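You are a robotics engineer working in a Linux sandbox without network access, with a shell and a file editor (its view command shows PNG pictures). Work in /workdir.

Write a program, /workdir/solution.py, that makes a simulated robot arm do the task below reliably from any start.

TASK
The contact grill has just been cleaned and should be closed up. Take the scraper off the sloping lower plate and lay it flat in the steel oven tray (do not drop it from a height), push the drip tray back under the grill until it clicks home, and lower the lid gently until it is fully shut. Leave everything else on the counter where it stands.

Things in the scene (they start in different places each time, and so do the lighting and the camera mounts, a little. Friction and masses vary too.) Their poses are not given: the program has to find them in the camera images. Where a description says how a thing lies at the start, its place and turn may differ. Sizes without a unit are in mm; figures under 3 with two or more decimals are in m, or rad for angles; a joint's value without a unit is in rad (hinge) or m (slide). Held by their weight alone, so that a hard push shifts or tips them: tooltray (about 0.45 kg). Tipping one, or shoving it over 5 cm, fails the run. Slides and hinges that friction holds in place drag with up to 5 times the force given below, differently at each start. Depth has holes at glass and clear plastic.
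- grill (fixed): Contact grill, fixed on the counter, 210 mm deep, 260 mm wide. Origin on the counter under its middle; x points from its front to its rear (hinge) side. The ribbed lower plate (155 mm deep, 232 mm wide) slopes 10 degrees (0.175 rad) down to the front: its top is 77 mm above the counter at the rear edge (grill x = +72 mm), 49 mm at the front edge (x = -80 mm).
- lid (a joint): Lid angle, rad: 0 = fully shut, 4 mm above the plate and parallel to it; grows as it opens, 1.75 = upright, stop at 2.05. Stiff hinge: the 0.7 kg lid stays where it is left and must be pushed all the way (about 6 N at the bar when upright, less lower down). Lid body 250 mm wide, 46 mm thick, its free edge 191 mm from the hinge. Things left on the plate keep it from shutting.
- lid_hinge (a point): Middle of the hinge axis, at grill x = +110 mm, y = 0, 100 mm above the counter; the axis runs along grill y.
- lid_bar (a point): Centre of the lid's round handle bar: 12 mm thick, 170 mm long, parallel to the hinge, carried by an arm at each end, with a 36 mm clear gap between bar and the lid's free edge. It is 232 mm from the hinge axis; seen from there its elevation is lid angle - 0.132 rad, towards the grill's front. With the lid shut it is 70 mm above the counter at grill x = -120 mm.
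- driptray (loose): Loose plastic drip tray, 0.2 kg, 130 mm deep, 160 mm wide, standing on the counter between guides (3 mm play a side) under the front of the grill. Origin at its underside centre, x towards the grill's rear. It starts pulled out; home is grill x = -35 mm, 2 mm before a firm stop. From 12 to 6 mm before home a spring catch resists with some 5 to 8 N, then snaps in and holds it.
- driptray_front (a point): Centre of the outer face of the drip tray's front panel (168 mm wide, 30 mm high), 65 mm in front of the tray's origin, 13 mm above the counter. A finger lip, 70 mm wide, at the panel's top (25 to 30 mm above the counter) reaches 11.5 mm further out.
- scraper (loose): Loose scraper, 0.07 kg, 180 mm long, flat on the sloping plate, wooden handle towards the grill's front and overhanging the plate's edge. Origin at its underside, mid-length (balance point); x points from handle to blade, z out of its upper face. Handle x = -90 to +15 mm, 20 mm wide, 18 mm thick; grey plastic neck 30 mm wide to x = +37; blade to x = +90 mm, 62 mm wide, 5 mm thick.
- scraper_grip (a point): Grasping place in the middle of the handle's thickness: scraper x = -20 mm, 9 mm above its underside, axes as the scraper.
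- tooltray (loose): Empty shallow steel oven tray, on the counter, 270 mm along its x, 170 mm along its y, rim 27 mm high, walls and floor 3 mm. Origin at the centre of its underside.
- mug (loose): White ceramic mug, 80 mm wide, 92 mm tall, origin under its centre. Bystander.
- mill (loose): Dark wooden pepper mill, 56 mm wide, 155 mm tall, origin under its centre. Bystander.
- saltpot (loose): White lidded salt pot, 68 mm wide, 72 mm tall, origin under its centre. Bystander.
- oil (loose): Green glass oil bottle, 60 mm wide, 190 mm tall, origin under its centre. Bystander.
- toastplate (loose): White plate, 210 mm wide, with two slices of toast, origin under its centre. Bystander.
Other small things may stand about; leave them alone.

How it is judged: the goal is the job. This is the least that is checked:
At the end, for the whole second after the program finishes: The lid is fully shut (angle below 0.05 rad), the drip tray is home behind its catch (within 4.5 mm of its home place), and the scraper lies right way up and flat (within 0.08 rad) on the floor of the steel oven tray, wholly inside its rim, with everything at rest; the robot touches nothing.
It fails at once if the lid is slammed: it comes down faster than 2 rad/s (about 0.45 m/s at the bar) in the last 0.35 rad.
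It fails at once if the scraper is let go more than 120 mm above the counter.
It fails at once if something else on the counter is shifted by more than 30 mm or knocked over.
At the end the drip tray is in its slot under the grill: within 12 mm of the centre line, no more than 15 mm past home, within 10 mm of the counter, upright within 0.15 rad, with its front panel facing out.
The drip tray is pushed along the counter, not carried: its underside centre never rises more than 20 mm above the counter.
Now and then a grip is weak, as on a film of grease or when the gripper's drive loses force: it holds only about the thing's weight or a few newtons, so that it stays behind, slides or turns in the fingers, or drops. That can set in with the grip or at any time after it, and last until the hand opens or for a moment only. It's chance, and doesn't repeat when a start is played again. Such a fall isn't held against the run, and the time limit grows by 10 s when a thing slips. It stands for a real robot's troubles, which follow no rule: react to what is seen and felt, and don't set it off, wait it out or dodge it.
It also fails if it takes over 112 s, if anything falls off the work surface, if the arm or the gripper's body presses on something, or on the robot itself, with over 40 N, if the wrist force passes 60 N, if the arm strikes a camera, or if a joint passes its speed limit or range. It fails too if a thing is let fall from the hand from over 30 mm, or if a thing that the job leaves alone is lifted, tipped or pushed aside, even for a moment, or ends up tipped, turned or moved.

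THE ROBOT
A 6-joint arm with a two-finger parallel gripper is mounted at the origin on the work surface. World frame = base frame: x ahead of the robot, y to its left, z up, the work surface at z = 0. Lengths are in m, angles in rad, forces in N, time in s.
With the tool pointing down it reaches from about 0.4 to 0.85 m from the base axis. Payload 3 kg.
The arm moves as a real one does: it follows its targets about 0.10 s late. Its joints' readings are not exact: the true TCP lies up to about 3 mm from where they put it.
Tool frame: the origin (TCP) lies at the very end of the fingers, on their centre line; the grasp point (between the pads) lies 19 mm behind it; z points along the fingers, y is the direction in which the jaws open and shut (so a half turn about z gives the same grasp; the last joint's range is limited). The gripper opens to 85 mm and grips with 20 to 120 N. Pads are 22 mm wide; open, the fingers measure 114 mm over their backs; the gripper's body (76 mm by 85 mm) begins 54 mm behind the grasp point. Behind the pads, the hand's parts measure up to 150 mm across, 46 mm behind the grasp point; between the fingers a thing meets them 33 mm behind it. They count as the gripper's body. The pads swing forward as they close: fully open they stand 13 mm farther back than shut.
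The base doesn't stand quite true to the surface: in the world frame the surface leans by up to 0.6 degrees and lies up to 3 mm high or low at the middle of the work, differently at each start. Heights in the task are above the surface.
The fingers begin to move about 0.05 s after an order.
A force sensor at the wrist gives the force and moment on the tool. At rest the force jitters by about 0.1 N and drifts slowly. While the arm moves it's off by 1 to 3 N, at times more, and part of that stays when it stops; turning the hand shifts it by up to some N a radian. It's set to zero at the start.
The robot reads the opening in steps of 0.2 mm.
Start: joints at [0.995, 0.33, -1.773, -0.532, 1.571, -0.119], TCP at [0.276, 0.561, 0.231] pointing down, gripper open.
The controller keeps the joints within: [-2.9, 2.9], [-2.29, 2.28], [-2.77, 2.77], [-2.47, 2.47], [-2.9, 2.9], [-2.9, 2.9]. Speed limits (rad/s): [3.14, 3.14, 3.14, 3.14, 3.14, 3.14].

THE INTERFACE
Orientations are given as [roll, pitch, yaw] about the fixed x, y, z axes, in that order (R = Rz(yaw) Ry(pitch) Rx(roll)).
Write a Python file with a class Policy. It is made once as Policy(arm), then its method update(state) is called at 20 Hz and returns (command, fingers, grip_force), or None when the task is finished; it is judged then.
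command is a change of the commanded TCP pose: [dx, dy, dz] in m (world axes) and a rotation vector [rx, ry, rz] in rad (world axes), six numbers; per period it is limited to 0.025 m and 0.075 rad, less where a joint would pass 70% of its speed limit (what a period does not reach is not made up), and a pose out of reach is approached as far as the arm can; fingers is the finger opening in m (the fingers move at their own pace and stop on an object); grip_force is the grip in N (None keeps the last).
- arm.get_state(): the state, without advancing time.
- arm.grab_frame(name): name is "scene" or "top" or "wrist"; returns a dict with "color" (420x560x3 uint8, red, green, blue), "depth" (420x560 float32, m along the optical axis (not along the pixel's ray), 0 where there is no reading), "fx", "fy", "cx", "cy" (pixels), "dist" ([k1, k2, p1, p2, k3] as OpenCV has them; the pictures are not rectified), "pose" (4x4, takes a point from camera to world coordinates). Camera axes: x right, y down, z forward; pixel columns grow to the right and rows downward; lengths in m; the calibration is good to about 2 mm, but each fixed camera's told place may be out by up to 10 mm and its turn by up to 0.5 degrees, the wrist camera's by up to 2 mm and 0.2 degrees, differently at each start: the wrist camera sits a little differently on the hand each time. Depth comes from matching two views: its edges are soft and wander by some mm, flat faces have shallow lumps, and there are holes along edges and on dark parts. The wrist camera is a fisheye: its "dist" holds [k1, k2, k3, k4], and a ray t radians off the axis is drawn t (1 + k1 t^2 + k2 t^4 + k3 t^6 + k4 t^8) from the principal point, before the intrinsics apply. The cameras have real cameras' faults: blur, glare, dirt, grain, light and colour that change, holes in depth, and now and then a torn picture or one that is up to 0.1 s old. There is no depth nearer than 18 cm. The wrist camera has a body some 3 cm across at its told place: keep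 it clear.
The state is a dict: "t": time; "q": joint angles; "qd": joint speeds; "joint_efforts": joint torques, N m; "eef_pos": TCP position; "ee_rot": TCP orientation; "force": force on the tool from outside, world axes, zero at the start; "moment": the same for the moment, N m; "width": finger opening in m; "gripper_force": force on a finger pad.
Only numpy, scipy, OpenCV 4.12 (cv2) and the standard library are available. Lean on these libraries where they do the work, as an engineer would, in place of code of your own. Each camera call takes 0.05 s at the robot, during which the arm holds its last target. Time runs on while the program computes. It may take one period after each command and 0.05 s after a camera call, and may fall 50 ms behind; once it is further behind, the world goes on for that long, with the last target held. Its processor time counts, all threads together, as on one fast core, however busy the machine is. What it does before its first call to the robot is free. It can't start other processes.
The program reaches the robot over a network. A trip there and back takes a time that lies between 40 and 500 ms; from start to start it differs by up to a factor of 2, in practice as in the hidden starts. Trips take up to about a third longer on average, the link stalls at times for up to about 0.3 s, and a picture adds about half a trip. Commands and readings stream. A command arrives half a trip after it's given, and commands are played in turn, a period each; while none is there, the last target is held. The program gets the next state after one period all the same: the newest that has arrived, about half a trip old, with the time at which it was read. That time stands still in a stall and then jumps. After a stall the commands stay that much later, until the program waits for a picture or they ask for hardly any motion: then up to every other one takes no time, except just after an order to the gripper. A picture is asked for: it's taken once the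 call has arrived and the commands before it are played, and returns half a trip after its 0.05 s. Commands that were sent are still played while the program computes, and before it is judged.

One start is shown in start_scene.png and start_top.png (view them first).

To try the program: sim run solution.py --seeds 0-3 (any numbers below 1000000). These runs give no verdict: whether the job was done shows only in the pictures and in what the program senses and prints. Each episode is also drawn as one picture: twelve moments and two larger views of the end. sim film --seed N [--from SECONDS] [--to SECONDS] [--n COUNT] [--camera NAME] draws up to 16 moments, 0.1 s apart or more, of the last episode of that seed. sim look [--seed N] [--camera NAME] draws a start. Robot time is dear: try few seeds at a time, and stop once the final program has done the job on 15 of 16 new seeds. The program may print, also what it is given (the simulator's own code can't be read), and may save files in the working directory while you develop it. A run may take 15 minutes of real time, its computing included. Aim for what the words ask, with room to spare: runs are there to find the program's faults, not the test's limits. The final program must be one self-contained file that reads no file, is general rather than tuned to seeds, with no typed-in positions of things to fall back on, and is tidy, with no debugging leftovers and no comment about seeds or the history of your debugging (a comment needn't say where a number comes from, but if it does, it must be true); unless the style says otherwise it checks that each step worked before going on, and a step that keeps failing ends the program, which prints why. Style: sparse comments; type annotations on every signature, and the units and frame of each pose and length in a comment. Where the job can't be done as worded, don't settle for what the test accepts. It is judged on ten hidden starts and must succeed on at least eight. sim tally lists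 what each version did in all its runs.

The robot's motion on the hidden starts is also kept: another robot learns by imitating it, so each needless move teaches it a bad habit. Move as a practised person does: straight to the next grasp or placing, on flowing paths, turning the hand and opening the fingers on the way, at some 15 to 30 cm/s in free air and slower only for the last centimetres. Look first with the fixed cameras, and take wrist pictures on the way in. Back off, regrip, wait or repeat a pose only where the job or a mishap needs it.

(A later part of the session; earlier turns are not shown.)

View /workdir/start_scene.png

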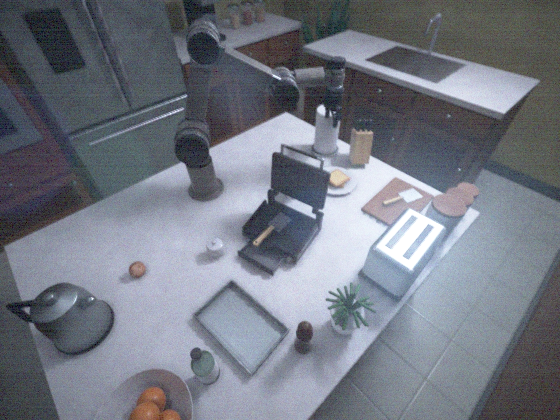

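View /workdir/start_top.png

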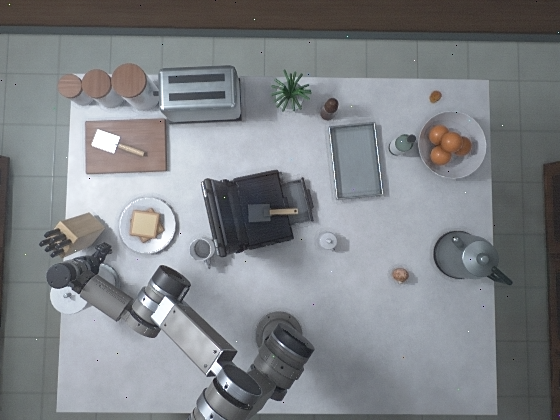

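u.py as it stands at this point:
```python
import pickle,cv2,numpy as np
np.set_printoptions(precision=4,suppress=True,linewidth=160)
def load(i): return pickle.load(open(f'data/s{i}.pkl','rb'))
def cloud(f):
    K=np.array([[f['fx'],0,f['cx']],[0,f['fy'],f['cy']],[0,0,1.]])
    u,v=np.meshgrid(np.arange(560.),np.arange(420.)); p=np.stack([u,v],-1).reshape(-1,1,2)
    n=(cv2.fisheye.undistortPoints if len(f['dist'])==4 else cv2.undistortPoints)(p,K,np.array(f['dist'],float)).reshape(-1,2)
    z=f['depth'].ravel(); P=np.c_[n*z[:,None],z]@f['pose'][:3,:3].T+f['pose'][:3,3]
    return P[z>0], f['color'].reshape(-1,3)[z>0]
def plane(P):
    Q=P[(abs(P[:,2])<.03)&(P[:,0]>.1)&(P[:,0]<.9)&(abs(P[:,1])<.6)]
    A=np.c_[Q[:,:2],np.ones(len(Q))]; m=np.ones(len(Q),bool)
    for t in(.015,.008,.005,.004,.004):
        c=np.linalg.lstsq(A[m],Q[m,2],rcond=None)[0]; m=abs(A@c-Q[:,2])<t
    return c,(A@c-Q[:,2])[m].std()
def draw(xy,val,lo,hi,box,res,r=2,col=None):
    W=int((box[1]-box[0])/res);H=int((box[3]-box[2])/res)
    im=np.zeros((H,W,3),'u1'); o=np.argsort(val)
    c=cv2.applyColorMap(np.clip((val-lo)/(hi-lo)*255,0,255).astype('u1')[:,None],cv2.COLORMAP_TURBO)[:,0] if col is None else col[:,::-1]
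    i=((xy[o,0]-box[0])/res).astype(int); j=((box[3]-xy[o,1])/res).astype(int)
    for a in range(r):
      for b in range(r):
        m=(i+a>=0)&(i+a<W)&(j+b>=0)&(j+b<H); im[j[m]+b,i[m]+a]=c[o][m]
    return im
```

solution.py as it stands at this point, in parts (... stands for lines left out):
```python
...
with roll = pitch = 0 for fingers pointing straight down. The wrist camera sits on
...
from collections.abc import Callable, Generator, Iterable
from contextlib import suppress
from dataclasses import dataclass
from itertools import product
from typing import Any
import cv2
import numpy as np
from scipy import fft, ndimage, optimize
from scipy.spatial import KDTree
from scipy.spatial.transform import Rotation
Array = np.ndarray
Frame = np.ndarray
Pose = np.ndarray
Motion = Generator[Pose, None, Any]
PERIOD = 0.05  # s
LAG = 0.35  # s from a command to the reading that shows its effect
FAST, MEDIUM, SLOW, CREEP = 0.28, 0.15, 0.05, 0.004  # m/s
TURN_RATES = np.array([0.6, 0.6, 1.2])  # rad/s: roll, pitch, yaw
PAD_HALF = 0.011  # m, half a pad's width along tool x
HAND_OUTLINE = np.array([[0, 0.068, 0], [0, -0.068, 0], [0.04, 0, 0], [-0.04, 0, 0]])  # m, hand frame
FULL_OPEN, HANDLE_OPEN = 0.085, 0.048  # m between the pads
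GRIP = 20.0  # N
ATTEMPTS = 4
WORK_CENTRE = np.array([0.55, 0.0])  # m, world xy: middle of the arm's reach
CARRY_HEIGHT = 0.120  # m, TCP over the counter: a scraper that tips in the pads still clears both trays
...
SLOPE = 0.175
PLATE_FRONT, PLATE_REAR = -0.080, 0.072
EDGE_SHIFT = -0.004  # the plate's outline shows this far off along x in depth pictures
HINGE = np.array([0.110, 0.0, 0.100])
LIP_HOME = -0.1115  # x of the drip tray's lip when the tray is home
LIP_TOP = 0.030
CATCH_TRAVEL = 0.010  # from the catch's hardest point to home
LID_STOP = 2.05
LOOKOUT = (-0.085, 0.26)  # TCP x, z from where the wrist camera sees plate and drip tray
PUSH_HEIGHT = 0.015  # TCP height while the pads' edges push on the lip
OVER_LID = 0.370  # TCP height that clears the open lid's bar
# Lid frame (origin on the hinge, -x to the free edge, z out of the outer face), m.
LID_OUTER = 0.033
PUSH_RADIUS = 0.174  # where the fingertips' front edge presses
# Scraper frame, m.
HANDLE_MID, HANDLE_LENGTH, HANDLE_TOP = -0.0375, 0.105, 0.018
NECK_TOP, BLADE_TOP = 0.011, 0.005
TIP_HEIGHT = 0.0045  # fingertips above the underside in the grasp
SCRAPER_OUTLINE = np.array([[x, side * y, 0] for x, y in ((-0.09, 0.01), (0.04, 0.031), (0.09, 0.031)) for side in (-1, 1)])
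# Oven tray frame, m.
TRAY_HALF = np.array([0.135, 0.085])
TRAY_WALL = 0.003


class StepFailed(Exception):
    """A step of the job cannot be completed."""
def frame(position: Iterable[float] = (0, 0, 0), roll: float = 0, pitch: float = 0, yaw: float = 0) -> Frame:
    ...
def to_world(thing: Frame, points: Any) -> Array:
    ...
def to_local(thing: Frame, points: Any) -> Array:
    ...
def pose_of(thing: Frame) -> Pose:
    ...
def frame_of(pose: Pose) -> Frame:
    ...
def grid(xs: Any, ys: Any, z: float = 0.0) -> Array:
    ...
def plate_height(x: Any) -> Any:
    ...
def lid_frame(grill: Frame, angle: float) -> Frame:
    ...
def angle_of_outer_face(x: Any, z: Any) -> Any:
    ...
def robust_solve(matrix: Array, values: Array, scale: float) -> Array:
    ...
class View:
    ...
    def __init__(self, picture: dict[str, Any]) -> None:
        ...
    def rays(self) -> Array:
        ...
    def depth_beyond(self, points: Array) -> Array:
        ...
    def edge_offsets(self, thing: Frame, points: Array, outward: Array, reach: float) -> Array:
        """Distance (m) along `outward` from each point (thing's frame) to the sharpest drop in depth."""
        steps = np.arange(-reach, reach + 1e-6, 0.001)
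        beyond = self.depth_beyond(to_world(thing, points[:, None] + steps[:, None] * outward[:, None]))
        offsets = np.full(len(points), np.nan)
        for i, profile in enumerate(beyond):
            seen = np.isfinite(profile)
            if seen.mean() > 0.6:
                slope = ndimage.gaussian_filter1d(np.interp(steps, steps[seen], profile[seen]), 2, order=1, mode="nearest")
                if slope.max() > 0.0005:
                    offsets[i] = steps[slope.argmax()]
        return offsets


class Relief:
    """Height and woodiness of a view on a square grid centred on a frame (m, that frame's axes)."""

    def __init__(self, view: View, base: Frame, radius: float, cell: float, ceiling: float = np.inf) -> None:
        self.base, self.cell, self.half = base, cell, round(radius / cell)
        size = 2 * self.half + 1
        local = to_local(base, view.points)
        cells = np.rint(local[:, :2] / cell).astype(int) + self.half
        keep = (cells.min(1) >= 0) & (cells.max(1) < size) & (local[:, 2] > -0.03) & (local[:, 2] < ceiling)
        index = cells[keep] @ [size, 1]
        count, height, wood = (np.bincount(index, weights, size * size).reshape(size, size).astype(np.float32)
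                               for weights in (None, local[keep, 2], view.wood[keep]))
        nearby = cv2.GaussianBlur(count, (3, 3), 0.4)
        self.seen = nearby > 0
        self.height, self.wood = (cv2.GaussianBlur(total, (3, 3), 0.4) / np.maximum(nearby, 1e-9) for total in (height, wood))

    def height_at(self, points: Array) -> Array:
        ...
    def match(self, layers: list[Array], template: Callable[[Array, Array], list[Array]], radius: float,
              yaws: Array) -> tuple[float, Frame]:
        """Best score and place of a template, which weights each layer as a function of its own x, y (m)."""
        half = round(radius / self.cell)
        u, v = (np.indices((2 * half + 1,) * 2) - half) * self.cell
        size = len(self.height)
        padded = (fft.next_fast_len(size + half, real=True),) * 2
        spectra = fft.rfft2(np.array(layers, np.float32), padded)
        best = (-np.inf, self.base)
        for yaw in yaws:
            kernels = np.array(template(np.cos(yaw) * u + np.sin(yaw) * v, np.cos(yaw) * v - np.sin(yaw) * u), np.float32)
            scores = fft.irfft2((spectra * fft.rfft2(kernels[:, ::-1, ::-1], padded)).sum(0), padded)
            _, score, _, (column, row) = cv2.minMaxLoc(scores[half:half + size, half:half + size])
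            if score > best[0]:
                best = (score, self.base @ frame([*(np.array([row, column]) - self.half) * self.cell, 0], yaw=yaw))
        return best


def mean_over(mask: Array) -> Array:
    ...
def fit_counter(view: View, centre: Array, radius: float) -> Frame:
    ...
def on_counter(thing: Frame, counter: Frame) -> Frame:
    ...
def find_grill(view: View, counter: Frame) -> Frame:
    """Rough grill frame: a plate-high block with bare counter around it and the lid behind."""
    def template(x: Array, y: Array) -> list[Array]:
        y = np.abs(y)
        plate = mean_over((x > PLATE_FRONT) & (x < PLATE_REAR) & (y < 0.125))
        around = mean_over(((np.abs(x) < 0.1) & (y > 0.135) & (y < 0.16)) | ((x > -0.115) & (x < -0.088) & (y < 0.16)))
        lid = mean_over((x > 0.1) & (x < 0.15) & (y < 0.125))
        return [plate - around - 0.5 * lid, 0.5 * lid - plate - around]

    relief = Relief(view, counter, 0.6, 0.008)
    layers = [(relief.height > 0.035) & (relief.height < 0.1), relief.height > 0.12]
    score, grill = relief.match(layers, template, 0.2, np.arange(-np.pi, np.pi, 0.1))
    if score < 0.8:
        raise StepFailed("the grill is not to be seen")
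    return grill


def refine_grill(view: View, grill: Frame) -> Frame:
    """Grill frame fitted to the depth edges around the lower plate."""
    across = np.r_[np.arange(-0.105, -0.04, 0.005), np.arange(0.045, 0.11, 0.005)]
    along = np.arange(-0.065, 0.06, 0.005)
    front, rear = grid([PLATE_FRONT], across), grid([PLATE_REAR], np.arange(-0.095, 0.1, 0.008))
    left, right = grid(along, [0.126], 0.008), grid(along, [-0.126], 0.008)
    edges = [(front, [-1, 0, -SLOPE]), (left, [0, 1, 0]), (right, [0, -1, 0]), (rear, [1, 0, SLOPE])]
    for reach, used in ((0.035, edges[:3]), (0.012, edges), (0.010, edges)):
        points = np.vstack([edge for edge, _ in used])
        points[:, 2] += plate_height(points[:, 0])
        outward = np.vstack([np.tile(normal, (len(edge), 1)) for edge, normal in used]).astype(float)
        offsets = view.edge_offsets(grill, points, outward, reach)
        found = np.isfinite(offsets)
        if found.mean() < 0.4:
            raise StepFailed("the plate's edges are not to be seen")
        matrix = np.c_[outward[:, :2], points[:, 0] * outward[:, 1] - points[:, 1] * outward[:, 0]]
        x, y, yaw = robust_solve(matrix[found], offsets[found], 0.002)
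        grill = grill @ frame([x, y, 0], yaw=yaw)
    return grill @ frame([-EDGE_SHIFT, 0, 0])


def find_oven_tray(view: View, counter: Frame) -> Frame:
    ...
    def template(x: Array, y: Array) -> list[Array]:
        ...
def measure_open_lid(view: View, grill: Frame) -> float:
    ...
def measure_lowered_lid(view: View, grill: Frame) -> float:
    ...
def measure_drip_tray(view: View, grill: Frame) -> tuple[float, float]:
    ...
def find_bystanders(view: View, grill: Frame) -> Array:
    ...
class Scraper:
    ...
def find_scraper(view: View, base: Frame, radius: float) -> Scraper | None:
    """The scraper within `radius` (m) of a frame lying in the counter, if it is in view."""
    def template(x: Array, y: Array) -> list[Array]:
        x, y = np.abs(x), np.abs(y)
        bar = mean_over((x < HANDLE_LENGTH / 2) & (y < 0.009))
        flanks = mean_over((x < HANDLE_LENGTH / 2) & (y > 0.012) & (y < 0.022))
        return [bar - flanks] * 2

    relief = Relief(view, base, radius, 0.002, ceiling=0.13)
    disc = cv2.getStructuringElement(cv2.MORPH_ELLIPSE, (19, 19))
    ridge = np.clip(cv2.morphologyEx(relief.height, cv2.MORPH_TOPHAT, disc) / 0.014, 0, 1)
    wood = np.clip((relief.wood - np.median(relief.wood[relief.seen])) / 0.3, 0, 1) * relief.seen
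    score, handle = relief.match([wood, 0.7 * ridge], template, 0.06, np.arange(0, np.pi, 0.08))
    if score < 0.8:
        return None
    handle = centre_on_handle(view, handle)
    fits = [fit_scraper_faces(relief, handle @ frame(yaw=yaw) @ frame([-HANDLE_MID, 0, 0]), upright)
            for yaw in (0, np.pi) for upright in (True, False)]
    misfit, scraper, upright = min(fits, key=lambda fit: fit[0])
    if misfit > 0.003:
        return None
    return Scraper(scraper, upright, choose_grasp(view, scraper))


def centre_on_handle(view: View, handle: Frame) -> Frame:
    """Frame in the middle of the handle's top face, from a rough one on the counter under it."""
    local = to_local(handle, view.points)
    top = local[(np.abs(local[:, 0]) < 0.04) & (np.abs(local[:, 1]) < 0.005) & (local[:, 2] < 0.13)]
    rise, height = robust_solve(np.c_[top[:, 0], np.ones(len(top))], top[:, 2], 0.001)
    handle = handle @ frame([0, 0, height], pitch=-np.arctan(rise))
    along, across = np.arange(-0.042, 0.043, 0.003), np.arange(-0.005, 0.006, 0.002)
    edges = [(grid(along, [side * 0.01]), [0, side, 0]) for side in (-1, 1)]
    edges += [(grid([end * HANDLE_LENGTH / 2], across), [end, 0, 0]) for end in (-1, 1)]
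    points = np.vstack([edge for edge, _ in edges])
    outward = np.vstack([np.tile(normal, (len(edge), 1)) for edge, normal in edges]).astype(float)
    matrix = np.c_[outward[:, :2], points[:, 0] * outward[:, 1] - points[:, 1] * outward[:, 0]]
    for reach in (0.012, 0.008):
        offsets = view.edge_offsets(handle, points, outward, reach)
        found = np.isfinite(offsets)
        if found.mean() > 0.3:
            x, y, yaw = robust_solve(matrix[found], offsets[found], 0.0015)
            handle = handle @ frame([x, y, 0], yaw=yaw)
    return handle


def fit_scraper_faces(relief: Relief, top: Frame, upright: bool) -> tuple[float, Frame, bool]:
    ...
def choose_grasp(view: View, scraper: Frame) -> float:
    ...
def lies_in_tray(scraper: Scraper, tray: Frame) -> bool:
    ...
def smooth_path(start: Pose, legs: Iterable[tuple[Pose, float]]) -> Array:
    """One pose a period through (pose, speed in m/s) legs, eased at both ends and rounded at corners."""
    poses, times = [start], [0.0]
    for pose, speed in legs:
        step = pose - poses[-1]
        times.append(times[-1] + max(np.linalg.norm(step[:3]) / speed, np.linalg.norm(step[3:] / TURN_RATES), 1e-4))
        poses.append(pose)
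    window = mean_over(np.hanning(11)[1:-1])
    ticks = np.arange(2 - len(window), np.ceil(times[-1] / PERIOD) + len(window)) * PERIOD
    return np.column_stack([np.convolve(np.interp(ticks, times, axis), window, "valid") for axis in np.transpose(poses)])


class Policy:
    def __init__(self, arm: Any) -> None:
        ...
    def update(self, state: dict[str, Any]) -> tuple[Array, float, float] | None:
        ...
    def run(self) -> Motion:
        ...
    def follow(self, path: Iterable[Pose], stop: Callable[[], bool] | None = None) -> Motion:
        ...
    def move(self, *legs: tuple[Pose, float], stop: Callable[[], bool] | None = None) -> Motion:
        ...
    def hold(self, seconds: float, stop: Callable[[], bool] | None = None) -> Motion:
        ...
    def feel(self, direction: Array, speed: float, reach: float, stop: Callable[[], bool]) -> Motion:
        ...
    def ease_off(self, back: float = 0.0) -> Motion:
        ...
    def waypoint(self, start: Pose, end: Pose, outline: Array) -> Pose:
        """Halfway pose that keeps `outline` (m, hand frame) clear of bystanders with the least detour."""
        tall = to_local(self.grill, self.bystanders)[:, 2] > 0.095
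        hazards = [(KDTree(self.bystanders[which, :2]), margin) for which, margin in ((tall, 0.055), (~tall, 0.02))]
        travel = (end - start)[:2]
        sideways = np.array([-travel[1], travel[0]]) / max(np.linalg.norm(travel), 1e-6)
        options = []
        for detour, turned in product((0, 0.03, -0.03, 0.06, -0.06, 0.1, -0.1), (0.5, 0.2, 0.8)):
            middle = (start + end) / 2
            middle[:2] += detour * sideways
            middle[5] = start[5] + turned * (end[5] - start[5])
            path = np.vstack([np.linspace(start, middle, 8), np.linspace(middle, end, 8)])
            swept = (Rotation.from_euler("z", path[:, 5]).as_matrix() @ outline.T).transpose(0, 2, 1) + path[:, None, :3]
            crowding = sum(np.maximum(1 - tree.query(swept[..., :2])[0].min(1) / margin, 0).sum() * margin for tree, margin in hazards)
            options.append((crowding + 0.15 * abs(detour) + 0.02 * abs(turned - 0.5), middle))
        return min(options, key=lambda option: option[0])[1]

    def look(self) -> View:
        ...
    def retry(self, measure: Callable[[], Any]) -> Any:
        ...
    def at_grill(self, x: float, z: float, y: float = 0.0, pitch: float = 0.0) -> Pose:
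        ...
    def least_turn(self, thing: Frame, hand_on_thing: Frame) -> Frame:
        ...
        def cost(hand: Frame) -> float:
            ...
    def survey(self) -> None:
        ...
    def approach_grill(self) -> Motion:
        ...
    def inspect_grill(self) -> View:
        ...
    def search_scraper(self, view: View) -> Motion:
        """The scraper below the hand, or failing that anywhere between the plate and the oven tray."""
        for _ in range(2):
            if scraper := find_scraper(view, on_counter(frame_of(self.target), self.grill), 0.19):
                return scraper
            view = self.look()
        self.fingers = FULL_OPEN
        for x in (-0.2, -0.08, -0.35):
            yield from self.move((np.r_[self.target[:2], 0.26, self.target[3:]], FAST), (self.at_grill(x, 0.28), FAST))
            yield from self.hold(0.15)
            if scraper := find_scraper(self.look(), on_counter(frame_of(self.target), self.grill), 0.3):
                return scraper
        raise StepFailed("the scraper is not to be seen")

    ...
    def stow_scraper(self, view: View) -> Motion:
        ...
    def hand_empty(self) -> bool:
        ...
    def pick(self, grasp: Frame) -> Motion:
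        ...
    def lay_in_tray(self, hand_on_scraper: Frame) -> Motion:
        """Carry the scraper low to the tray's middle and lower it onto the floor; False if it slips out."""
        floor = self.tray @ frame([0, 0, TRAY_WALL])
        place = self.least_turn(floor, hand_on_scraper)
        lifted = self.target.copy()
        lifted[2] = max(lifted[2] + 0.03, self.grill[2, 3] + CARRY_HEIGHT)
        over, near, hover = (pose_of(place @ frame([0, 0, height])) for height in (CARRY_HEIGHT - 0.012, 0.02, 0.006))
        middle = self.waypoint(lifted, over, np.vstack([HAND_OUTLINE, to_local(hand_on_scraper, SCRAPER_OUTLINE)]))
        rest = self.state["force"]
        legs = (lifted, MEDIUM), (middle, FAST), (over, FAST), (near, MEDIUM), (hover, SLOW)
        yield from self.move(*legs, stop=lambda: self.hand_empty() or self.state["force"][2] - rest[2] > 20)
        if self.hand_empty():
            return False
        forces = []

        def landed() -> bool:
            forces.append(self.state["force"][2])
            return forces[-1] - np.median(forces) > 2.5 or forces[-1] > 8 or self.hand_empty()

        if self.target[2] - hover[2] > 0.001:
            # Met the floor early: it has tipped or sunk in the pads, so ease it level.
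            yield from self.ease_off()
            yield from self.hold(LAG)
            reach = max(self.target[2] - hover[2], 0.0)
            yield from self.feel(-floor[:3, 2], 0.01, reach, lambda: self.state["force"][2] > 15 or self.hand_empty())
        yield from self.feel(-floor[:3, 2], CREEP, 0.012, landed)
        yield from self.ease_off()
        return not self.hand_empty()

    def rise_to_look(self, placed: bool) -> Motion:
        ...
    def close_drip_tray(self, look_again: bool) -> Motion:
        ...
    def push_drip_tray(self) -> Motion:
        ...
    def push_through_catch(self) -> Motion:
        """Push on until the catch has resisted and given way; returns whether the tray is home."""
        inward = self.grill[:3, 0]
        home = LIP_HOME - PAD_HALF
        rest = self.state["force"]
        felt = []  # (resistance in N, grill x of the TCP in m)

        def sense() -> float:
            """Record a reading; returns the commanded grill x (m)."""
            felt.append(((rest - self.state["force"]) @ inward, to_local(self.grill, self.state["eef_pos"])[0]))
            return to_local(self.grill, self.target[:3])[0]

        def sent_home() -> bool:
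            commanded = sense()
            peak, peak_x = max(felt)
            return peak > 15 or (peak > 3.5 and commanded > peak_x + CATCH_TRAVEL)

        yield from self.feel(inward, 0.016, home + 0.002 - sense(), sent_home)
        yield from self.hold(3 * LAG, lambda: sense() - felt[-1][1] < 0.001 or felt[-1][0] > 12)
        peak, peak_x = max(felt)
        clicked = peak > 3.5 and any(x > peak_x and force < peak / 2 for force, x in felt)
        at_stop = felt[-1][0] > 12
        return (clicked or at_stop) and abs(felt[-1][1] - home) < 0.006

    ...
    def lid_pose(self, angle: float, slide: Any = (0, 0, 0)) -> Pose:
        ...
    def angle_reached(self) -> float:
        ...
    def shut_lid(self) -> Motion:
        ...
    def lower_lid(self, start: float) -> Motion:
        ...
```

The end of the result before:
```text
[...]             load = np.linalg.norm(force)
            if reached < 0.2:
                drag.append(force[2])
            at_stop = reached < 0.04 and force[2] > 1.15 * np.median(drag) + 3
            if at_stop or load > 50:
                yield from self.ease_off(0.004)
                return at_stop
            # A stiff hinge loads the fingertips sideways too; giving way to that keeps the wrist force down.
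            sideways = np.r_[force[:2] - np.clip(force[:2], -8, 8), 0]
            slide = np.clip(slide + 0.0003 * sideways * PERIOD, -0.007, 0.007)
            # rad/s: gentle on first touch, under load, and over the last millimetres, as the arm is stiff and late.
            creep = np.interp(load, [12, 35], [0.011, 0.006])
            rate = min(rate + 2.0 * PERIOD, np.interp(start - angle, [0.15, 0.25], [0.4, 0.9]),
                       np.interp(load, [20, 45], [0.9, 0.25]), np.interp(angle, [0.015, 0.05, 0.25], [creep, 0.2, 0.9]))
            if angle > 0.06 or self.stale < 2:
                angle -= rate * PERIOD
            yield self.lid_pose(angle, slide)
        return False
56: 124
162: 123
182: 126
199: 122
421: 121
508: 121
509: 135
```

```bash
cd /workdir; python - <<'E'
s=open('solution.py').read()
def rep(a,b):
    global s
    assert s.count(a)==1,(a,s.count(a)); s=s.replace(a,b)
def span(a,b,new):
    global s
    i=s.index(a); j=s.index(b,i) if b else len(s); s=s[:i]+new+s[j:]
rep("np.array([[x, side * y, 0] for x, y in ((-0.09, 0.01), (0.04, 0.031), (0.09, 0.031)) for side in (-1, 1)])",
"np.array([[x, side * y, 0] for x, y in ((-0.09, 0.01), (0.04, 0.031), (0.09, 0.031))\n                            for side in (-1, 1)])")
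rep('''                slope = ndimage.gaussian_filter1d(np.interp(steps, steps[seen], profile[seen]), 2, order=1, mode="nearest")
''','''                filled = np.interp(steps, steps[seen], profile[seen])
                slope = ndimage.gaussian_filter1d(filled, 2, order=1, mode="nearest")
''')
rep('''        return offsets

''','''        return offsets

    def fit_outline(self, thing: Frame, edges: list[tuple[Array, list[float]]], reach: float) -> Frame | None:
        """`thing` slid and turned in its xy plane so that its (points, outward normal) edges meet the seen ones."""
        points = np.vstack([edge for edge, _ in edges])
        outward = np.vstack([np.tile(normal, (len(edge), 1)) for edge, normal in edges]).astype(float)
        offsets = self.edge_offsets(thing, points, outward, reach)
        found = np.isfinite(offsets)
        if found.mean() < 0.35:
            return None
        matrix = np.c_[outward[:, :2], points[:, 0] * outward[:, 1] - points[:, 1] * outward[:, 0]]
        x, y, yaw = robust_solve(matrix[found], offsets[found], 0.002)
        return thing @ frame([x, y, 0], yaw=yaw)

''')
span("    for reach, used in ((0.035","    return grill @ frame([-EDGE",'''    for points, _ in edges:
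        points[:, 2] += plate_height(points[:, 0])
    for reach, used in ((0.035, edges[:3]), (0.012, edges), (0.010, edges)):
        grill = view.fit_outline(grill, used, reach)
        if grill is None:
            raise StepFailed("the plate's edges are not to be seen")
''')
span("    points = np.vstack([edge for edge, _ in edges])\n    outward = np.vstack([np.tile(normal, (len(edge), 1)) for edge, normal in edges]).astype(float)\n    matrix","    return handle\n",'''    for reach in (0.012, 0.008):
        fitted = view.fit_outline(handle, edges, reach)
        handle = handle if fitted is None else fitted
''')
rep("def centre_on_handle(view: View, handle: Frame) -> Frame:","def centre_on_handle(view: View, handle: Frame) -> Frame | None:")
rep("    rise, height = robust_solve(","    if len(top) < 30:\n        return None\n    rise, height = robust_solve(")
rep('''    if score < 0.8:
        return None
    handle = centre_on_handle(view, handle)
''','''    handle = centre_on_handle(view, handle) if score > 0.7 else None
    if handle is None:
        return None
''')
rep('''        self.height, self.wood = (cv2.GaussianBlur(total, (3, 3), 0.4) / np.maximum(nearby, 1e-9) for total in (height, wood))
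''','''        self.height = cv2.GaussianBlur(height, (3, 3), 0.4) / np.maximum(nearby, 1e-9)
        self.wood = cv2.GaussianBlur(wood, (3, 3), 0.4) / np.maximum(nearby, 1e-9)
''')
rep('''            kernels = np.array(template(np.cos(yaw) * u + np.sin(yaw) * v, np.cos(yaw) * v - np.sin(yaw) * u), np.float32)
''','''            cos, sin = np.cos(yaw), np.sin(yaw)
            kernels = np.array(template(cos * u + sin * v, cos * v - sin * u), np.float32)
''')
rep('''    ticks = np.arange(2 - len(window), np.ceil(times[-1] / PERIOD) + len(window)) * PERIOD
    return np.column_stack([np.convolve(np.interp(ticks, times, axis), window, "valid") for axis in np.transpose(poses)])
''','''    ticks = np.arange(2 - len(window), np.ceil(times[-1] / PERIOD) + len(window)) * PERIOD
    axes = [np.interp(ticks, times, axis) for axis in np.transpose(poses)]
    return np.column_stack([np.convolve(axis, window, "valid") for axis in axes])
''')
span("            swept = (Rot","            options.append",'''            swept = np.array([to_world(frame_of(pose), outline)[:, :2] for pose in path])
            crowding = sum(np.maximum(margin - tree.query(swept)[0].min(1), 0).sum() for tree, margin in hazards)
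''')
rep('''            path = np.vstack([np.linspace(start, middle, 8), np.linspace(middle, end, 8)])
            swept = np.array([to_world(frame_of(pose), outline)[:, :2] for pose in path])
''','''            path = np.vstack([np.linspace(start, middle, 8), np.linspace(middle, end, 8)])
            turns = Rotation.from_euler("xyz", path[:, 3:]).as_matrix()
            swept = (outline @ turns.transpose(0, 2, 1) + path[:, None, :3])[..., :2]
''')
s=s.replace("peak > 3.5","peak > CATCH_FORCE")
rep("LID_STOP = 2.05\n","CATCH_FORCE = 3.0  # N, the least that counts as the catch\nLID_STOP = 2.05\n")
rep("Carry the scraper low to","Carry the scraper to")
rep('''        if self.target[2] - hover[2] > 0.001:
''','''        if np.linalg.norm(self.target[:2] - hover[:2]) > 0.02:
            yield from self.ease_off()
            raise StepFailed("the scraper caught on something on its way to the oven tray")
        if self.target[2] - hover[2] > 0.001:
''')
rep('''        for _ in range(2):
            if scraper := find_scraper(view, on_counter(frame_of(self.target), self.grill), 0.19):
                return scraper
            view = self.look()
''','''        below = on_counter(frame_of(self.target), self.grill)
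        scraper = find_scraper(view, below, 0.19)
        if not (scraper and scraper.upright):
            scraper = find_scraper(self.look(), below, 0.19)
        if scraper:
            return scraper
''')
open('solution.py','w').write(s)
E
awk 'length>120{print NR": "length}' solution.py; sed -n '/^def measure_drip/,/def retry/p' solution.py
cat > t5.py <<'E'
from u import *
import solution as S,glob,sys
m=S.Relief.match; sc=[]
def mm(*a): r=m(*a); sc.append(r[0]); return r
S.Relief.match=mm
ff=S.fit_scraper_faces; mf=[]
def f2(*a): r=ff(*a); mf.append(r[0]*1e3); return r
S.fit_scraper_faces=f2
for n in sys.argv[1:]:
    d=pickle.load(open(f'data/r{n}.pkl','rb')); g=d['grill']
    for f in d['fr'][2:-1]:
        v=S.View(f); sc.clear(); mf.clear()
        s=S.find_scraper(v,S.on_counter(S.frame(v.camera[:3,3]+v.camera[:3,1]*.07),g),.19)
        print(n,round(sc[0],2),np.round(mf,2),s and (s.upright,s.grasp_x))
E
OPENBLAS_NUM_THREADS=1 python t5.py 0 1 2 3 4 5 7 9 10 13 14
```

```text
def measure_drip_tray(view: View, grill: Frame) -> tuple[float, float]:
    """Grill x (m) of the drip tray's lip, and the free length of counter in front of it (m)."""
    xs = np.arange(-0.095, -0.26, -0.001)
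    sides = np.r_[np.arange(-0.07, -0.005, 0.004), np.arange(0.008, 0.072, 0.004)]
    beyond = view.depth_beyond(to_world(grill, grid(xs, sides, LIP_TOP))).reshape(len(xs), -1)
    raised = (np.abs(beyond - 0.003) < 0.016).sum(1) > 0.55 * np.isfinite(beyond).sum(1)
    if not raised.any():
        raise StepFailed("the drip tray is not to be seen")
    guess = xs[raised.argmax()] - 0.014
    points = grid([guess], np.arange(-0.028, 0.029, 0.002), LIP_TOP)
    offsets = view.edge_offsets(grill, points, np.tile([-1.0, 0, 0], (len(points), 1)), 0.014)
    lip = guess - (np.nanmedian(offsets) if np.isfinite(offsets).any() else 0.0)
    x, y, z = to_local(grill, view.points).T
    ahead = x[(np.abs(y) < 0.02) & (z > 0.012) & (z < 0.06) & (x < lip - 0.02) & (x > lip - 0.07)]
    return lip, lip - np.percentile(ahead, 85) if len(ahead) > 20 else 0.07


def find_bystanders(view: View, grill: Frame) -> Array:
    """World points (m) of things beside the grill that stand high enough to be brushed."""
    points = to_local(grill, view.points[view.solid])
    x, y, z = points.T
    on_grill = (np.abs(y) < 0.15) & (x > -0.18)
    points = points[(z > 0.06) & (z < 0.25) & ~on_grill & (np.hypot(x + 0.2, y) < 0.5)]
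    cells, counts = np.unique(np.rint(points / 0.01), axis=0, return_counts=True)
    return to_world(grill, cells[counts > 1] * 0.01)


@dataclass
class Scraper:
    frame: Frame
    upright: bool
    grasp_x: float  # m along the scraper where the fingers have room


def find_scraper(view: View, base: Frame, radius: float) -> Scraper | None:
    """The scraper within `radius` (m) of a frame lying in the counter, if it is in view."""
    def template(x: Array, y: Array) -> list[Array]:
        x, y = np.abs(x), np.abs(y)
        bar = mean_over((x < HANDLE_LENGTH / 2) & (y < 0.009))
        flanks = mean_over((x < HANDLE_LENGTH / 2) & (y > 0.012) & (y < 0.022))
        return [bar - flanks] * 2

    relief = Relief(view, base, radius, 0.002, ceiling=0.13)
    disc = cv2.getStructuringElement(cv2.MORPH_ELLIPSE, (19, 19))
    ridge = np.clip(cv2.morphologyEx(relief.height, cv2.MORPH_TOPHAT, disc) / 0.014, 0, 1)
    wood = np.clip((relief.wood - np.median(relief.wood[relief.seen])) / 0.3, 0, 1) * relief.seen
    score, handle = relief.match([wood, 0.7 * ridge], template, 0.06, np.arange(0, np.pi, 0.08))
    handle = centre_on_handle(view, handle) if score > 0.7 else None
    if handle is None:
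        return None
    fits = [fit_scraper_faces(relief, handle @ frame(yaw=yaw) @ frame([-HANDLE_MID, 0, 0]), upright)
            for yaw in (0, np.pi) for upright in (True, False)]
    misfit, scraper, upright = min(fits, key=lambda fit: fit[0])
    if misfit > 0.003:
        return None
    return Scraper(scraper, upright, choose_grasp(view, scraper))


def centre_on_handle(view: View, handle: Frame) -> Frame | None:
    """Frame in the middle of the handle's top face, from a rough one on the counter under it."""
    local = to_local(handle, view.points)
    top = local[(np.abs(local[:, 0]) < 0.04) & (np.abs(local[:, 1]) < 0.005) & (local[:, 2] < 0.13)]
    if len(top) < 30:
        return None
    rise, height = robust_solve(np.c_[top[:, 0], np.ones(len(top))], top[:, 2], 0.001)
    handle = handle @ frame([0, 0, height], pitch=-np.arctan(rise))
    along, across = np.arange(-0.042, 0.043, 0.003), np.arange(-0.005, 0.006, 0.002)
    edges = [(grid(along, [side * 0.01]), [0, side, 0]) for side in (-1, 1)]
    edges += [(grid([end * HANDLE_LENGTH / 2], across), [end, 0, 0]) for end in (-1, 1)]
    for reach in (0.012, 0.008):
        fitted = view.fit_outline(handle, edges, reach)
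        handle = handle if fitted is None else fitted
    return handle


def fit_scraper_faces(relief: Relief, top: Frame, upright: bool) -> tuple[float, Frame, bool]:
    """Misfit (m) and scraper frame when handle, neck and blade are levelled onto the relief from `top`."""
    neck, blade = (NECK_TOP - HANDLE_TOP, BLADE_TOP - HANDLE_TOP) if upright else (0.0, 0.0)
    points = np.vstack([grid(np.arange(-0.08, 0.01, 0.005), [-0.003, 0.003]),
                        grid([0.022, 0.026, 0.030], np.arange(-0.008, 0.009, 0.004), neck),
                        grid(np.arange(0.046, 0.085, 0.009), np.arange(-0.024, 0.025, 0.008), blade)])
    placed = to_local(relief.base, to_world(top, points))
    errors = relief.height_at(placed) - placed[:, 2]
    seen = np.isfinite(errors)
    if seen.mean() < 0.5:
        return np.inf, top, upright
    matrix = np.c_[points[seen, :2], np.ones(seen.sum())]
    along_x, along_y, height = solution = robust_solve(matrix, errors[seen], 0.001)
    misfit = np.minimum(np.abs(matrix @ solution - errors[seen]), 0.008).mean()
    top = top @ frame([0, 0, height], roll=np.arctan(along_y), pitch=-np.arctan(along_x))
    return misfit, top @ frame([0, 0, -HANDLE_TOP]), upright


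def choose_grasp(view: View, scraper: Frame) -> float:
    """Scraper x (m) nearest the balance point with nothing under the open fingers and their knuckles."""
    x, y, z = to_local(scraper, view.points).T
    under_fingers = (np.abs(y) > 0.021) & (np.abs(y) < 0.040) & (z > TIP_HEIGHT + 0.003)
    blocked = x[(under_fingers | ((np.abs(y) < 0.07) & (z > 0.045))) & (z < 0.12)]
    places = np.arange(-0.004, -0.07, -0.008)
    return float(min(places, key=lambda at: max(np.sum(np.abs(blocked - at) < PAD_HALF + 0.003), 15)))


def lies_in_tray(scraper: Scraper, tray: Frame) -> bool:
    corners = to_local(tray, to_world(scraper.frame, SCRAPER_OUTLINE))
    inside = np.all(np.abs(corners[:, :2]) < TRAY_HALF - TRAY_WALL)
    return bool(scraper.upright and inside and np.ptp(corners[:, 2]) < 0.009 and corners[:, 2].mean() < 0.011)


def smooth_path(start: Pose, legs: Iterable[tuple[Pose, float]]) -> Array:
    """One pose a period through (pose, speed in m/s) legs, eased at both ends and rounded at corners."""
    poses, times = [start], [0.0]
    for pose, speed in legs:
        step = pose - poses[-1]
        times.append(times[-1] + max(np.linalg.norm(step[:3]) / speed, np.linalg.norm(step[3:] / TURN_RATES), 1e-4))
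        poses.append(pose)
    window = mean_over(np.hanning(11)[1:-1])
    ticks = np.arange(2 - len(window), np.ceil(times[-1] / PERIOD) + len(window)) * PERIOD
    axes = [np.interp(ticks, times, axis) for axis in np.transpose(poses)]
    return np.column_stack([np.convolve(axis, window, "valid") for axis in axes])


class Policy:
    def __init__(self, arm: Any) -> None:
        self.arm = arm
        self.state: dict[str, Any] = {}
        self.stale = 0  # periods since the last new reading
        self.target: Pose = np.zeros(6)  # the last commanded pose
        self.fingers = FULL_OPEN  # m
        self.grill: Frame = np.eye(4)
        self.tray: Frame = np.eye(4)
        self.lid_angle = 0.0  # rad
        self.lip = self.room = 0.0  # m: grill x of the drip tray's lip, free counter in front of it
        self.bystanders = np.zeros((0, 3))  # m, world
        self.job = self.run()

    def update(self, state: dict[str, Any]) -> tuple[Array, float, float] | None:
        if not self.state:
            roll, pitch, yaw = state["ee_rot"]
            self.target = np.r_[state["eef_pos"], roll % (2 * np.pi) - np.pi, pitch, yaw]
        self.stale = self.stale + 1 if state["t"] == self.state.get("t") else 0
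        self.state = state
        try:
            pose = next(self.job)
        except StopIteration:
            return None
        except StepFailed as reason:
            print(f"Stopped: {reason}.")
            return None
        turn = Rotation.from_euler("xyz", pose[3:]) * Rotation.from_euler("xyz", self.target[3:]).inv()
        command = np.r_[pose[:3] - self.target[:3], turn.as_rotvec()]
        self.target = pose
        return command, self.fingers, GRIP

    def run(self) -> Motion:
        self.retry(self.survey)
        yield from self.approach_grill()
        view = self.retry(self.inspect_grill)
        slipped = yield from self.stow_scraper(view)
        yield from self.close_drip_tray(look_again=slipped)
        yield from self.shut_lid()
        print("Done: scraper in the oven tray, drip tray home, lid shut.")

    # Moving and sensing

    def follow(self, path: Iterable[Pose], stop: Callable[[], bool] | None = None) -> Motion:
        """Play a path; returns True if `stop` cut it short."""
        for pose in path:
            if stop and stop():
                return True
            yield pose
        return False

    def move(self, *legs: tuple[Pose, float], stop: Callable[[], bool] | None = None) -> Motion:
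        return (yield from self.follow(smooth_path(self.target, legs), stop))

    def hold(self, seconds: float, stop: Callable[[], bool] | None = None) -> Motion:
        return (yield from self.follow([self.target] * round(seconds / PERIOD), stop))

    def feel(self, direction: Array, speed: float, reach: float, stop: Callable[[], bool]) -> Motion:
        """Advance up to `reach` (m) along a world direction, pausing while readings are overdue."""
        start, travelled = self.target, 0.0
        while travelled < reach:
            if stop():
                return True
            travelled += speed * PERIOD * (self.stale < 2)
            yield start + np.r_[travelled * direction, 0, 0, 0]
        return (yield from self.hold(LAG, stop))

    def ease_off(self, back: float = 0.0) -> Motion:
        """Take back the lead that the commands have over the arm, and `back` (m) along the fingers."""
        step = self.state["eef_pos"] + back * frame_of(self.target)[:3, 2] - self.target[:3]
        yield self.target + np.r_[np.clip(step, -0.012, 0.012), 0, 0, 0]

    def waypoint(self, start: Pose, end: Pose, outline: Array) -> Pose:
        """Halfway pose that keeps `outline` (m, hand frame) clear of bystanders with the least detour."""
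        tall = to_local(self.grill, self.bystanders)[:, 2] > 0.095
        hazards = [(KDTree(self.bystanders[which, :2]), margin) for which, margin in ((tall, 0.055), (~tall, 0.02))]
        travel = (end - start)[:2]
        sideways = np.array([-travel[1], travel[0]]) / max(np.linalg.norm(travel), 1e-6)
        options = []
        for detour, turned in product((0, 0.03, -0.03, 0.06, -0.06, 0.1, -0.1), (0.5, 0.2, 0.8)):
            middle = (start + end) / 2
            middle[:2] += detour * sideways
            middle[5] = start[5] + turned * (end[5] - start[5])
            path = np.vstack([np.linspace(start, middle, 8), np.linspace(middle, end, 8)])
            turns = Rotation.from_euler("xyz", path[:, 3:]).as_matrix()
            swept = (outline @ turns.transpose(0, 2, 1) + path[:, None, :3])[..., :2]
            crowding = sum(np.maximum(margin - tree.query(swept)[0].min(1), 0).sum() for tree, margin in hazards)
            options.append((crowding + 0.15 * abs(detour) + 0.02 * abs(turned - 0.5), middle))
        return min(options, key=lambda option: option[0])[1]

    def look(self) -> View:
        return View(self.arm.grab_frame("wrist"))

    def retry(self, measure: Callable[[], Any]) -> Any:
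0 0.86 [0.37 1.7  3.94 5.  ] (True, -0.004)
0 1.0 [3.02 2.7  0.31 1.67] (True, -0.004)
1 1.53 [0.43 1.65 4.67 4.92] (True, -0.004)
1 1.62 [0.32 1.65 2.05 3.29] (True, -0.004)
2 1.52 [0.43 1.75 3.96 5.42] (True, -0.004)
2 1.54 [0.37 1.74 2.33 3.47] (True, -0.004)
2 1.54 [0.4  1.81 2.36 3.38] (True, -0.004)
2 1.59 [2.68 3.82 0.29 1.64] (True, -0.004)
2 0.52 [] None
3 1.47 [0.41 1.7  4.71 4.89] (True, -0.004)
3 1.55 [2.05 3.77 0.3  1.62] (True, -0.004)
4 1.47 [0.44 1.66 4.78 5.23] (True, -0.004)
4 1.54 [0.3  1.67 1.97 3.3 ] (True, -0.004)
5 1.32 [0.46 1.72 3.58 4.66] (True, -0.004)
5 1.6 [0.3  1.65 1.98 3.25] (True, -0.004)
7 1.53 [0.42 1.65 4.72 5.26] (True, -0.004)
7 1.58 [2.45 3.78 0.33 1.59] (True, -0.004)
9 1.29 [0.48 1.72 3.66 4.93] (True, -0.004)
9 1.33 [0.35 1.68 4.63 5.24] (True, -0.004)
9 1.39 [0.34 1.7  4.63 5.4 ] (True, -0.004)
9 1.56 [1.97 3.4  0.39 1.61] (True, -0.004)
9 0.41 [] None
10 1.44 [0.43 1.68 4.25 5.58] (True, -0.004)
10 1.61 [2.05 3.27 0.37 1.62] (True, -0.004)
13 1.45 [0.42 1.77 4.89 5.25] (True, -0.004)
13 1.6 [2.48 3.79 0.3  1.67] (True, -0.004)
14 1.4 [0.38 1.72 3.9  5.01] (True, -0.004)
14 1.64 [0.31 1.67 2.25 3.63] (True, -0.004)
```

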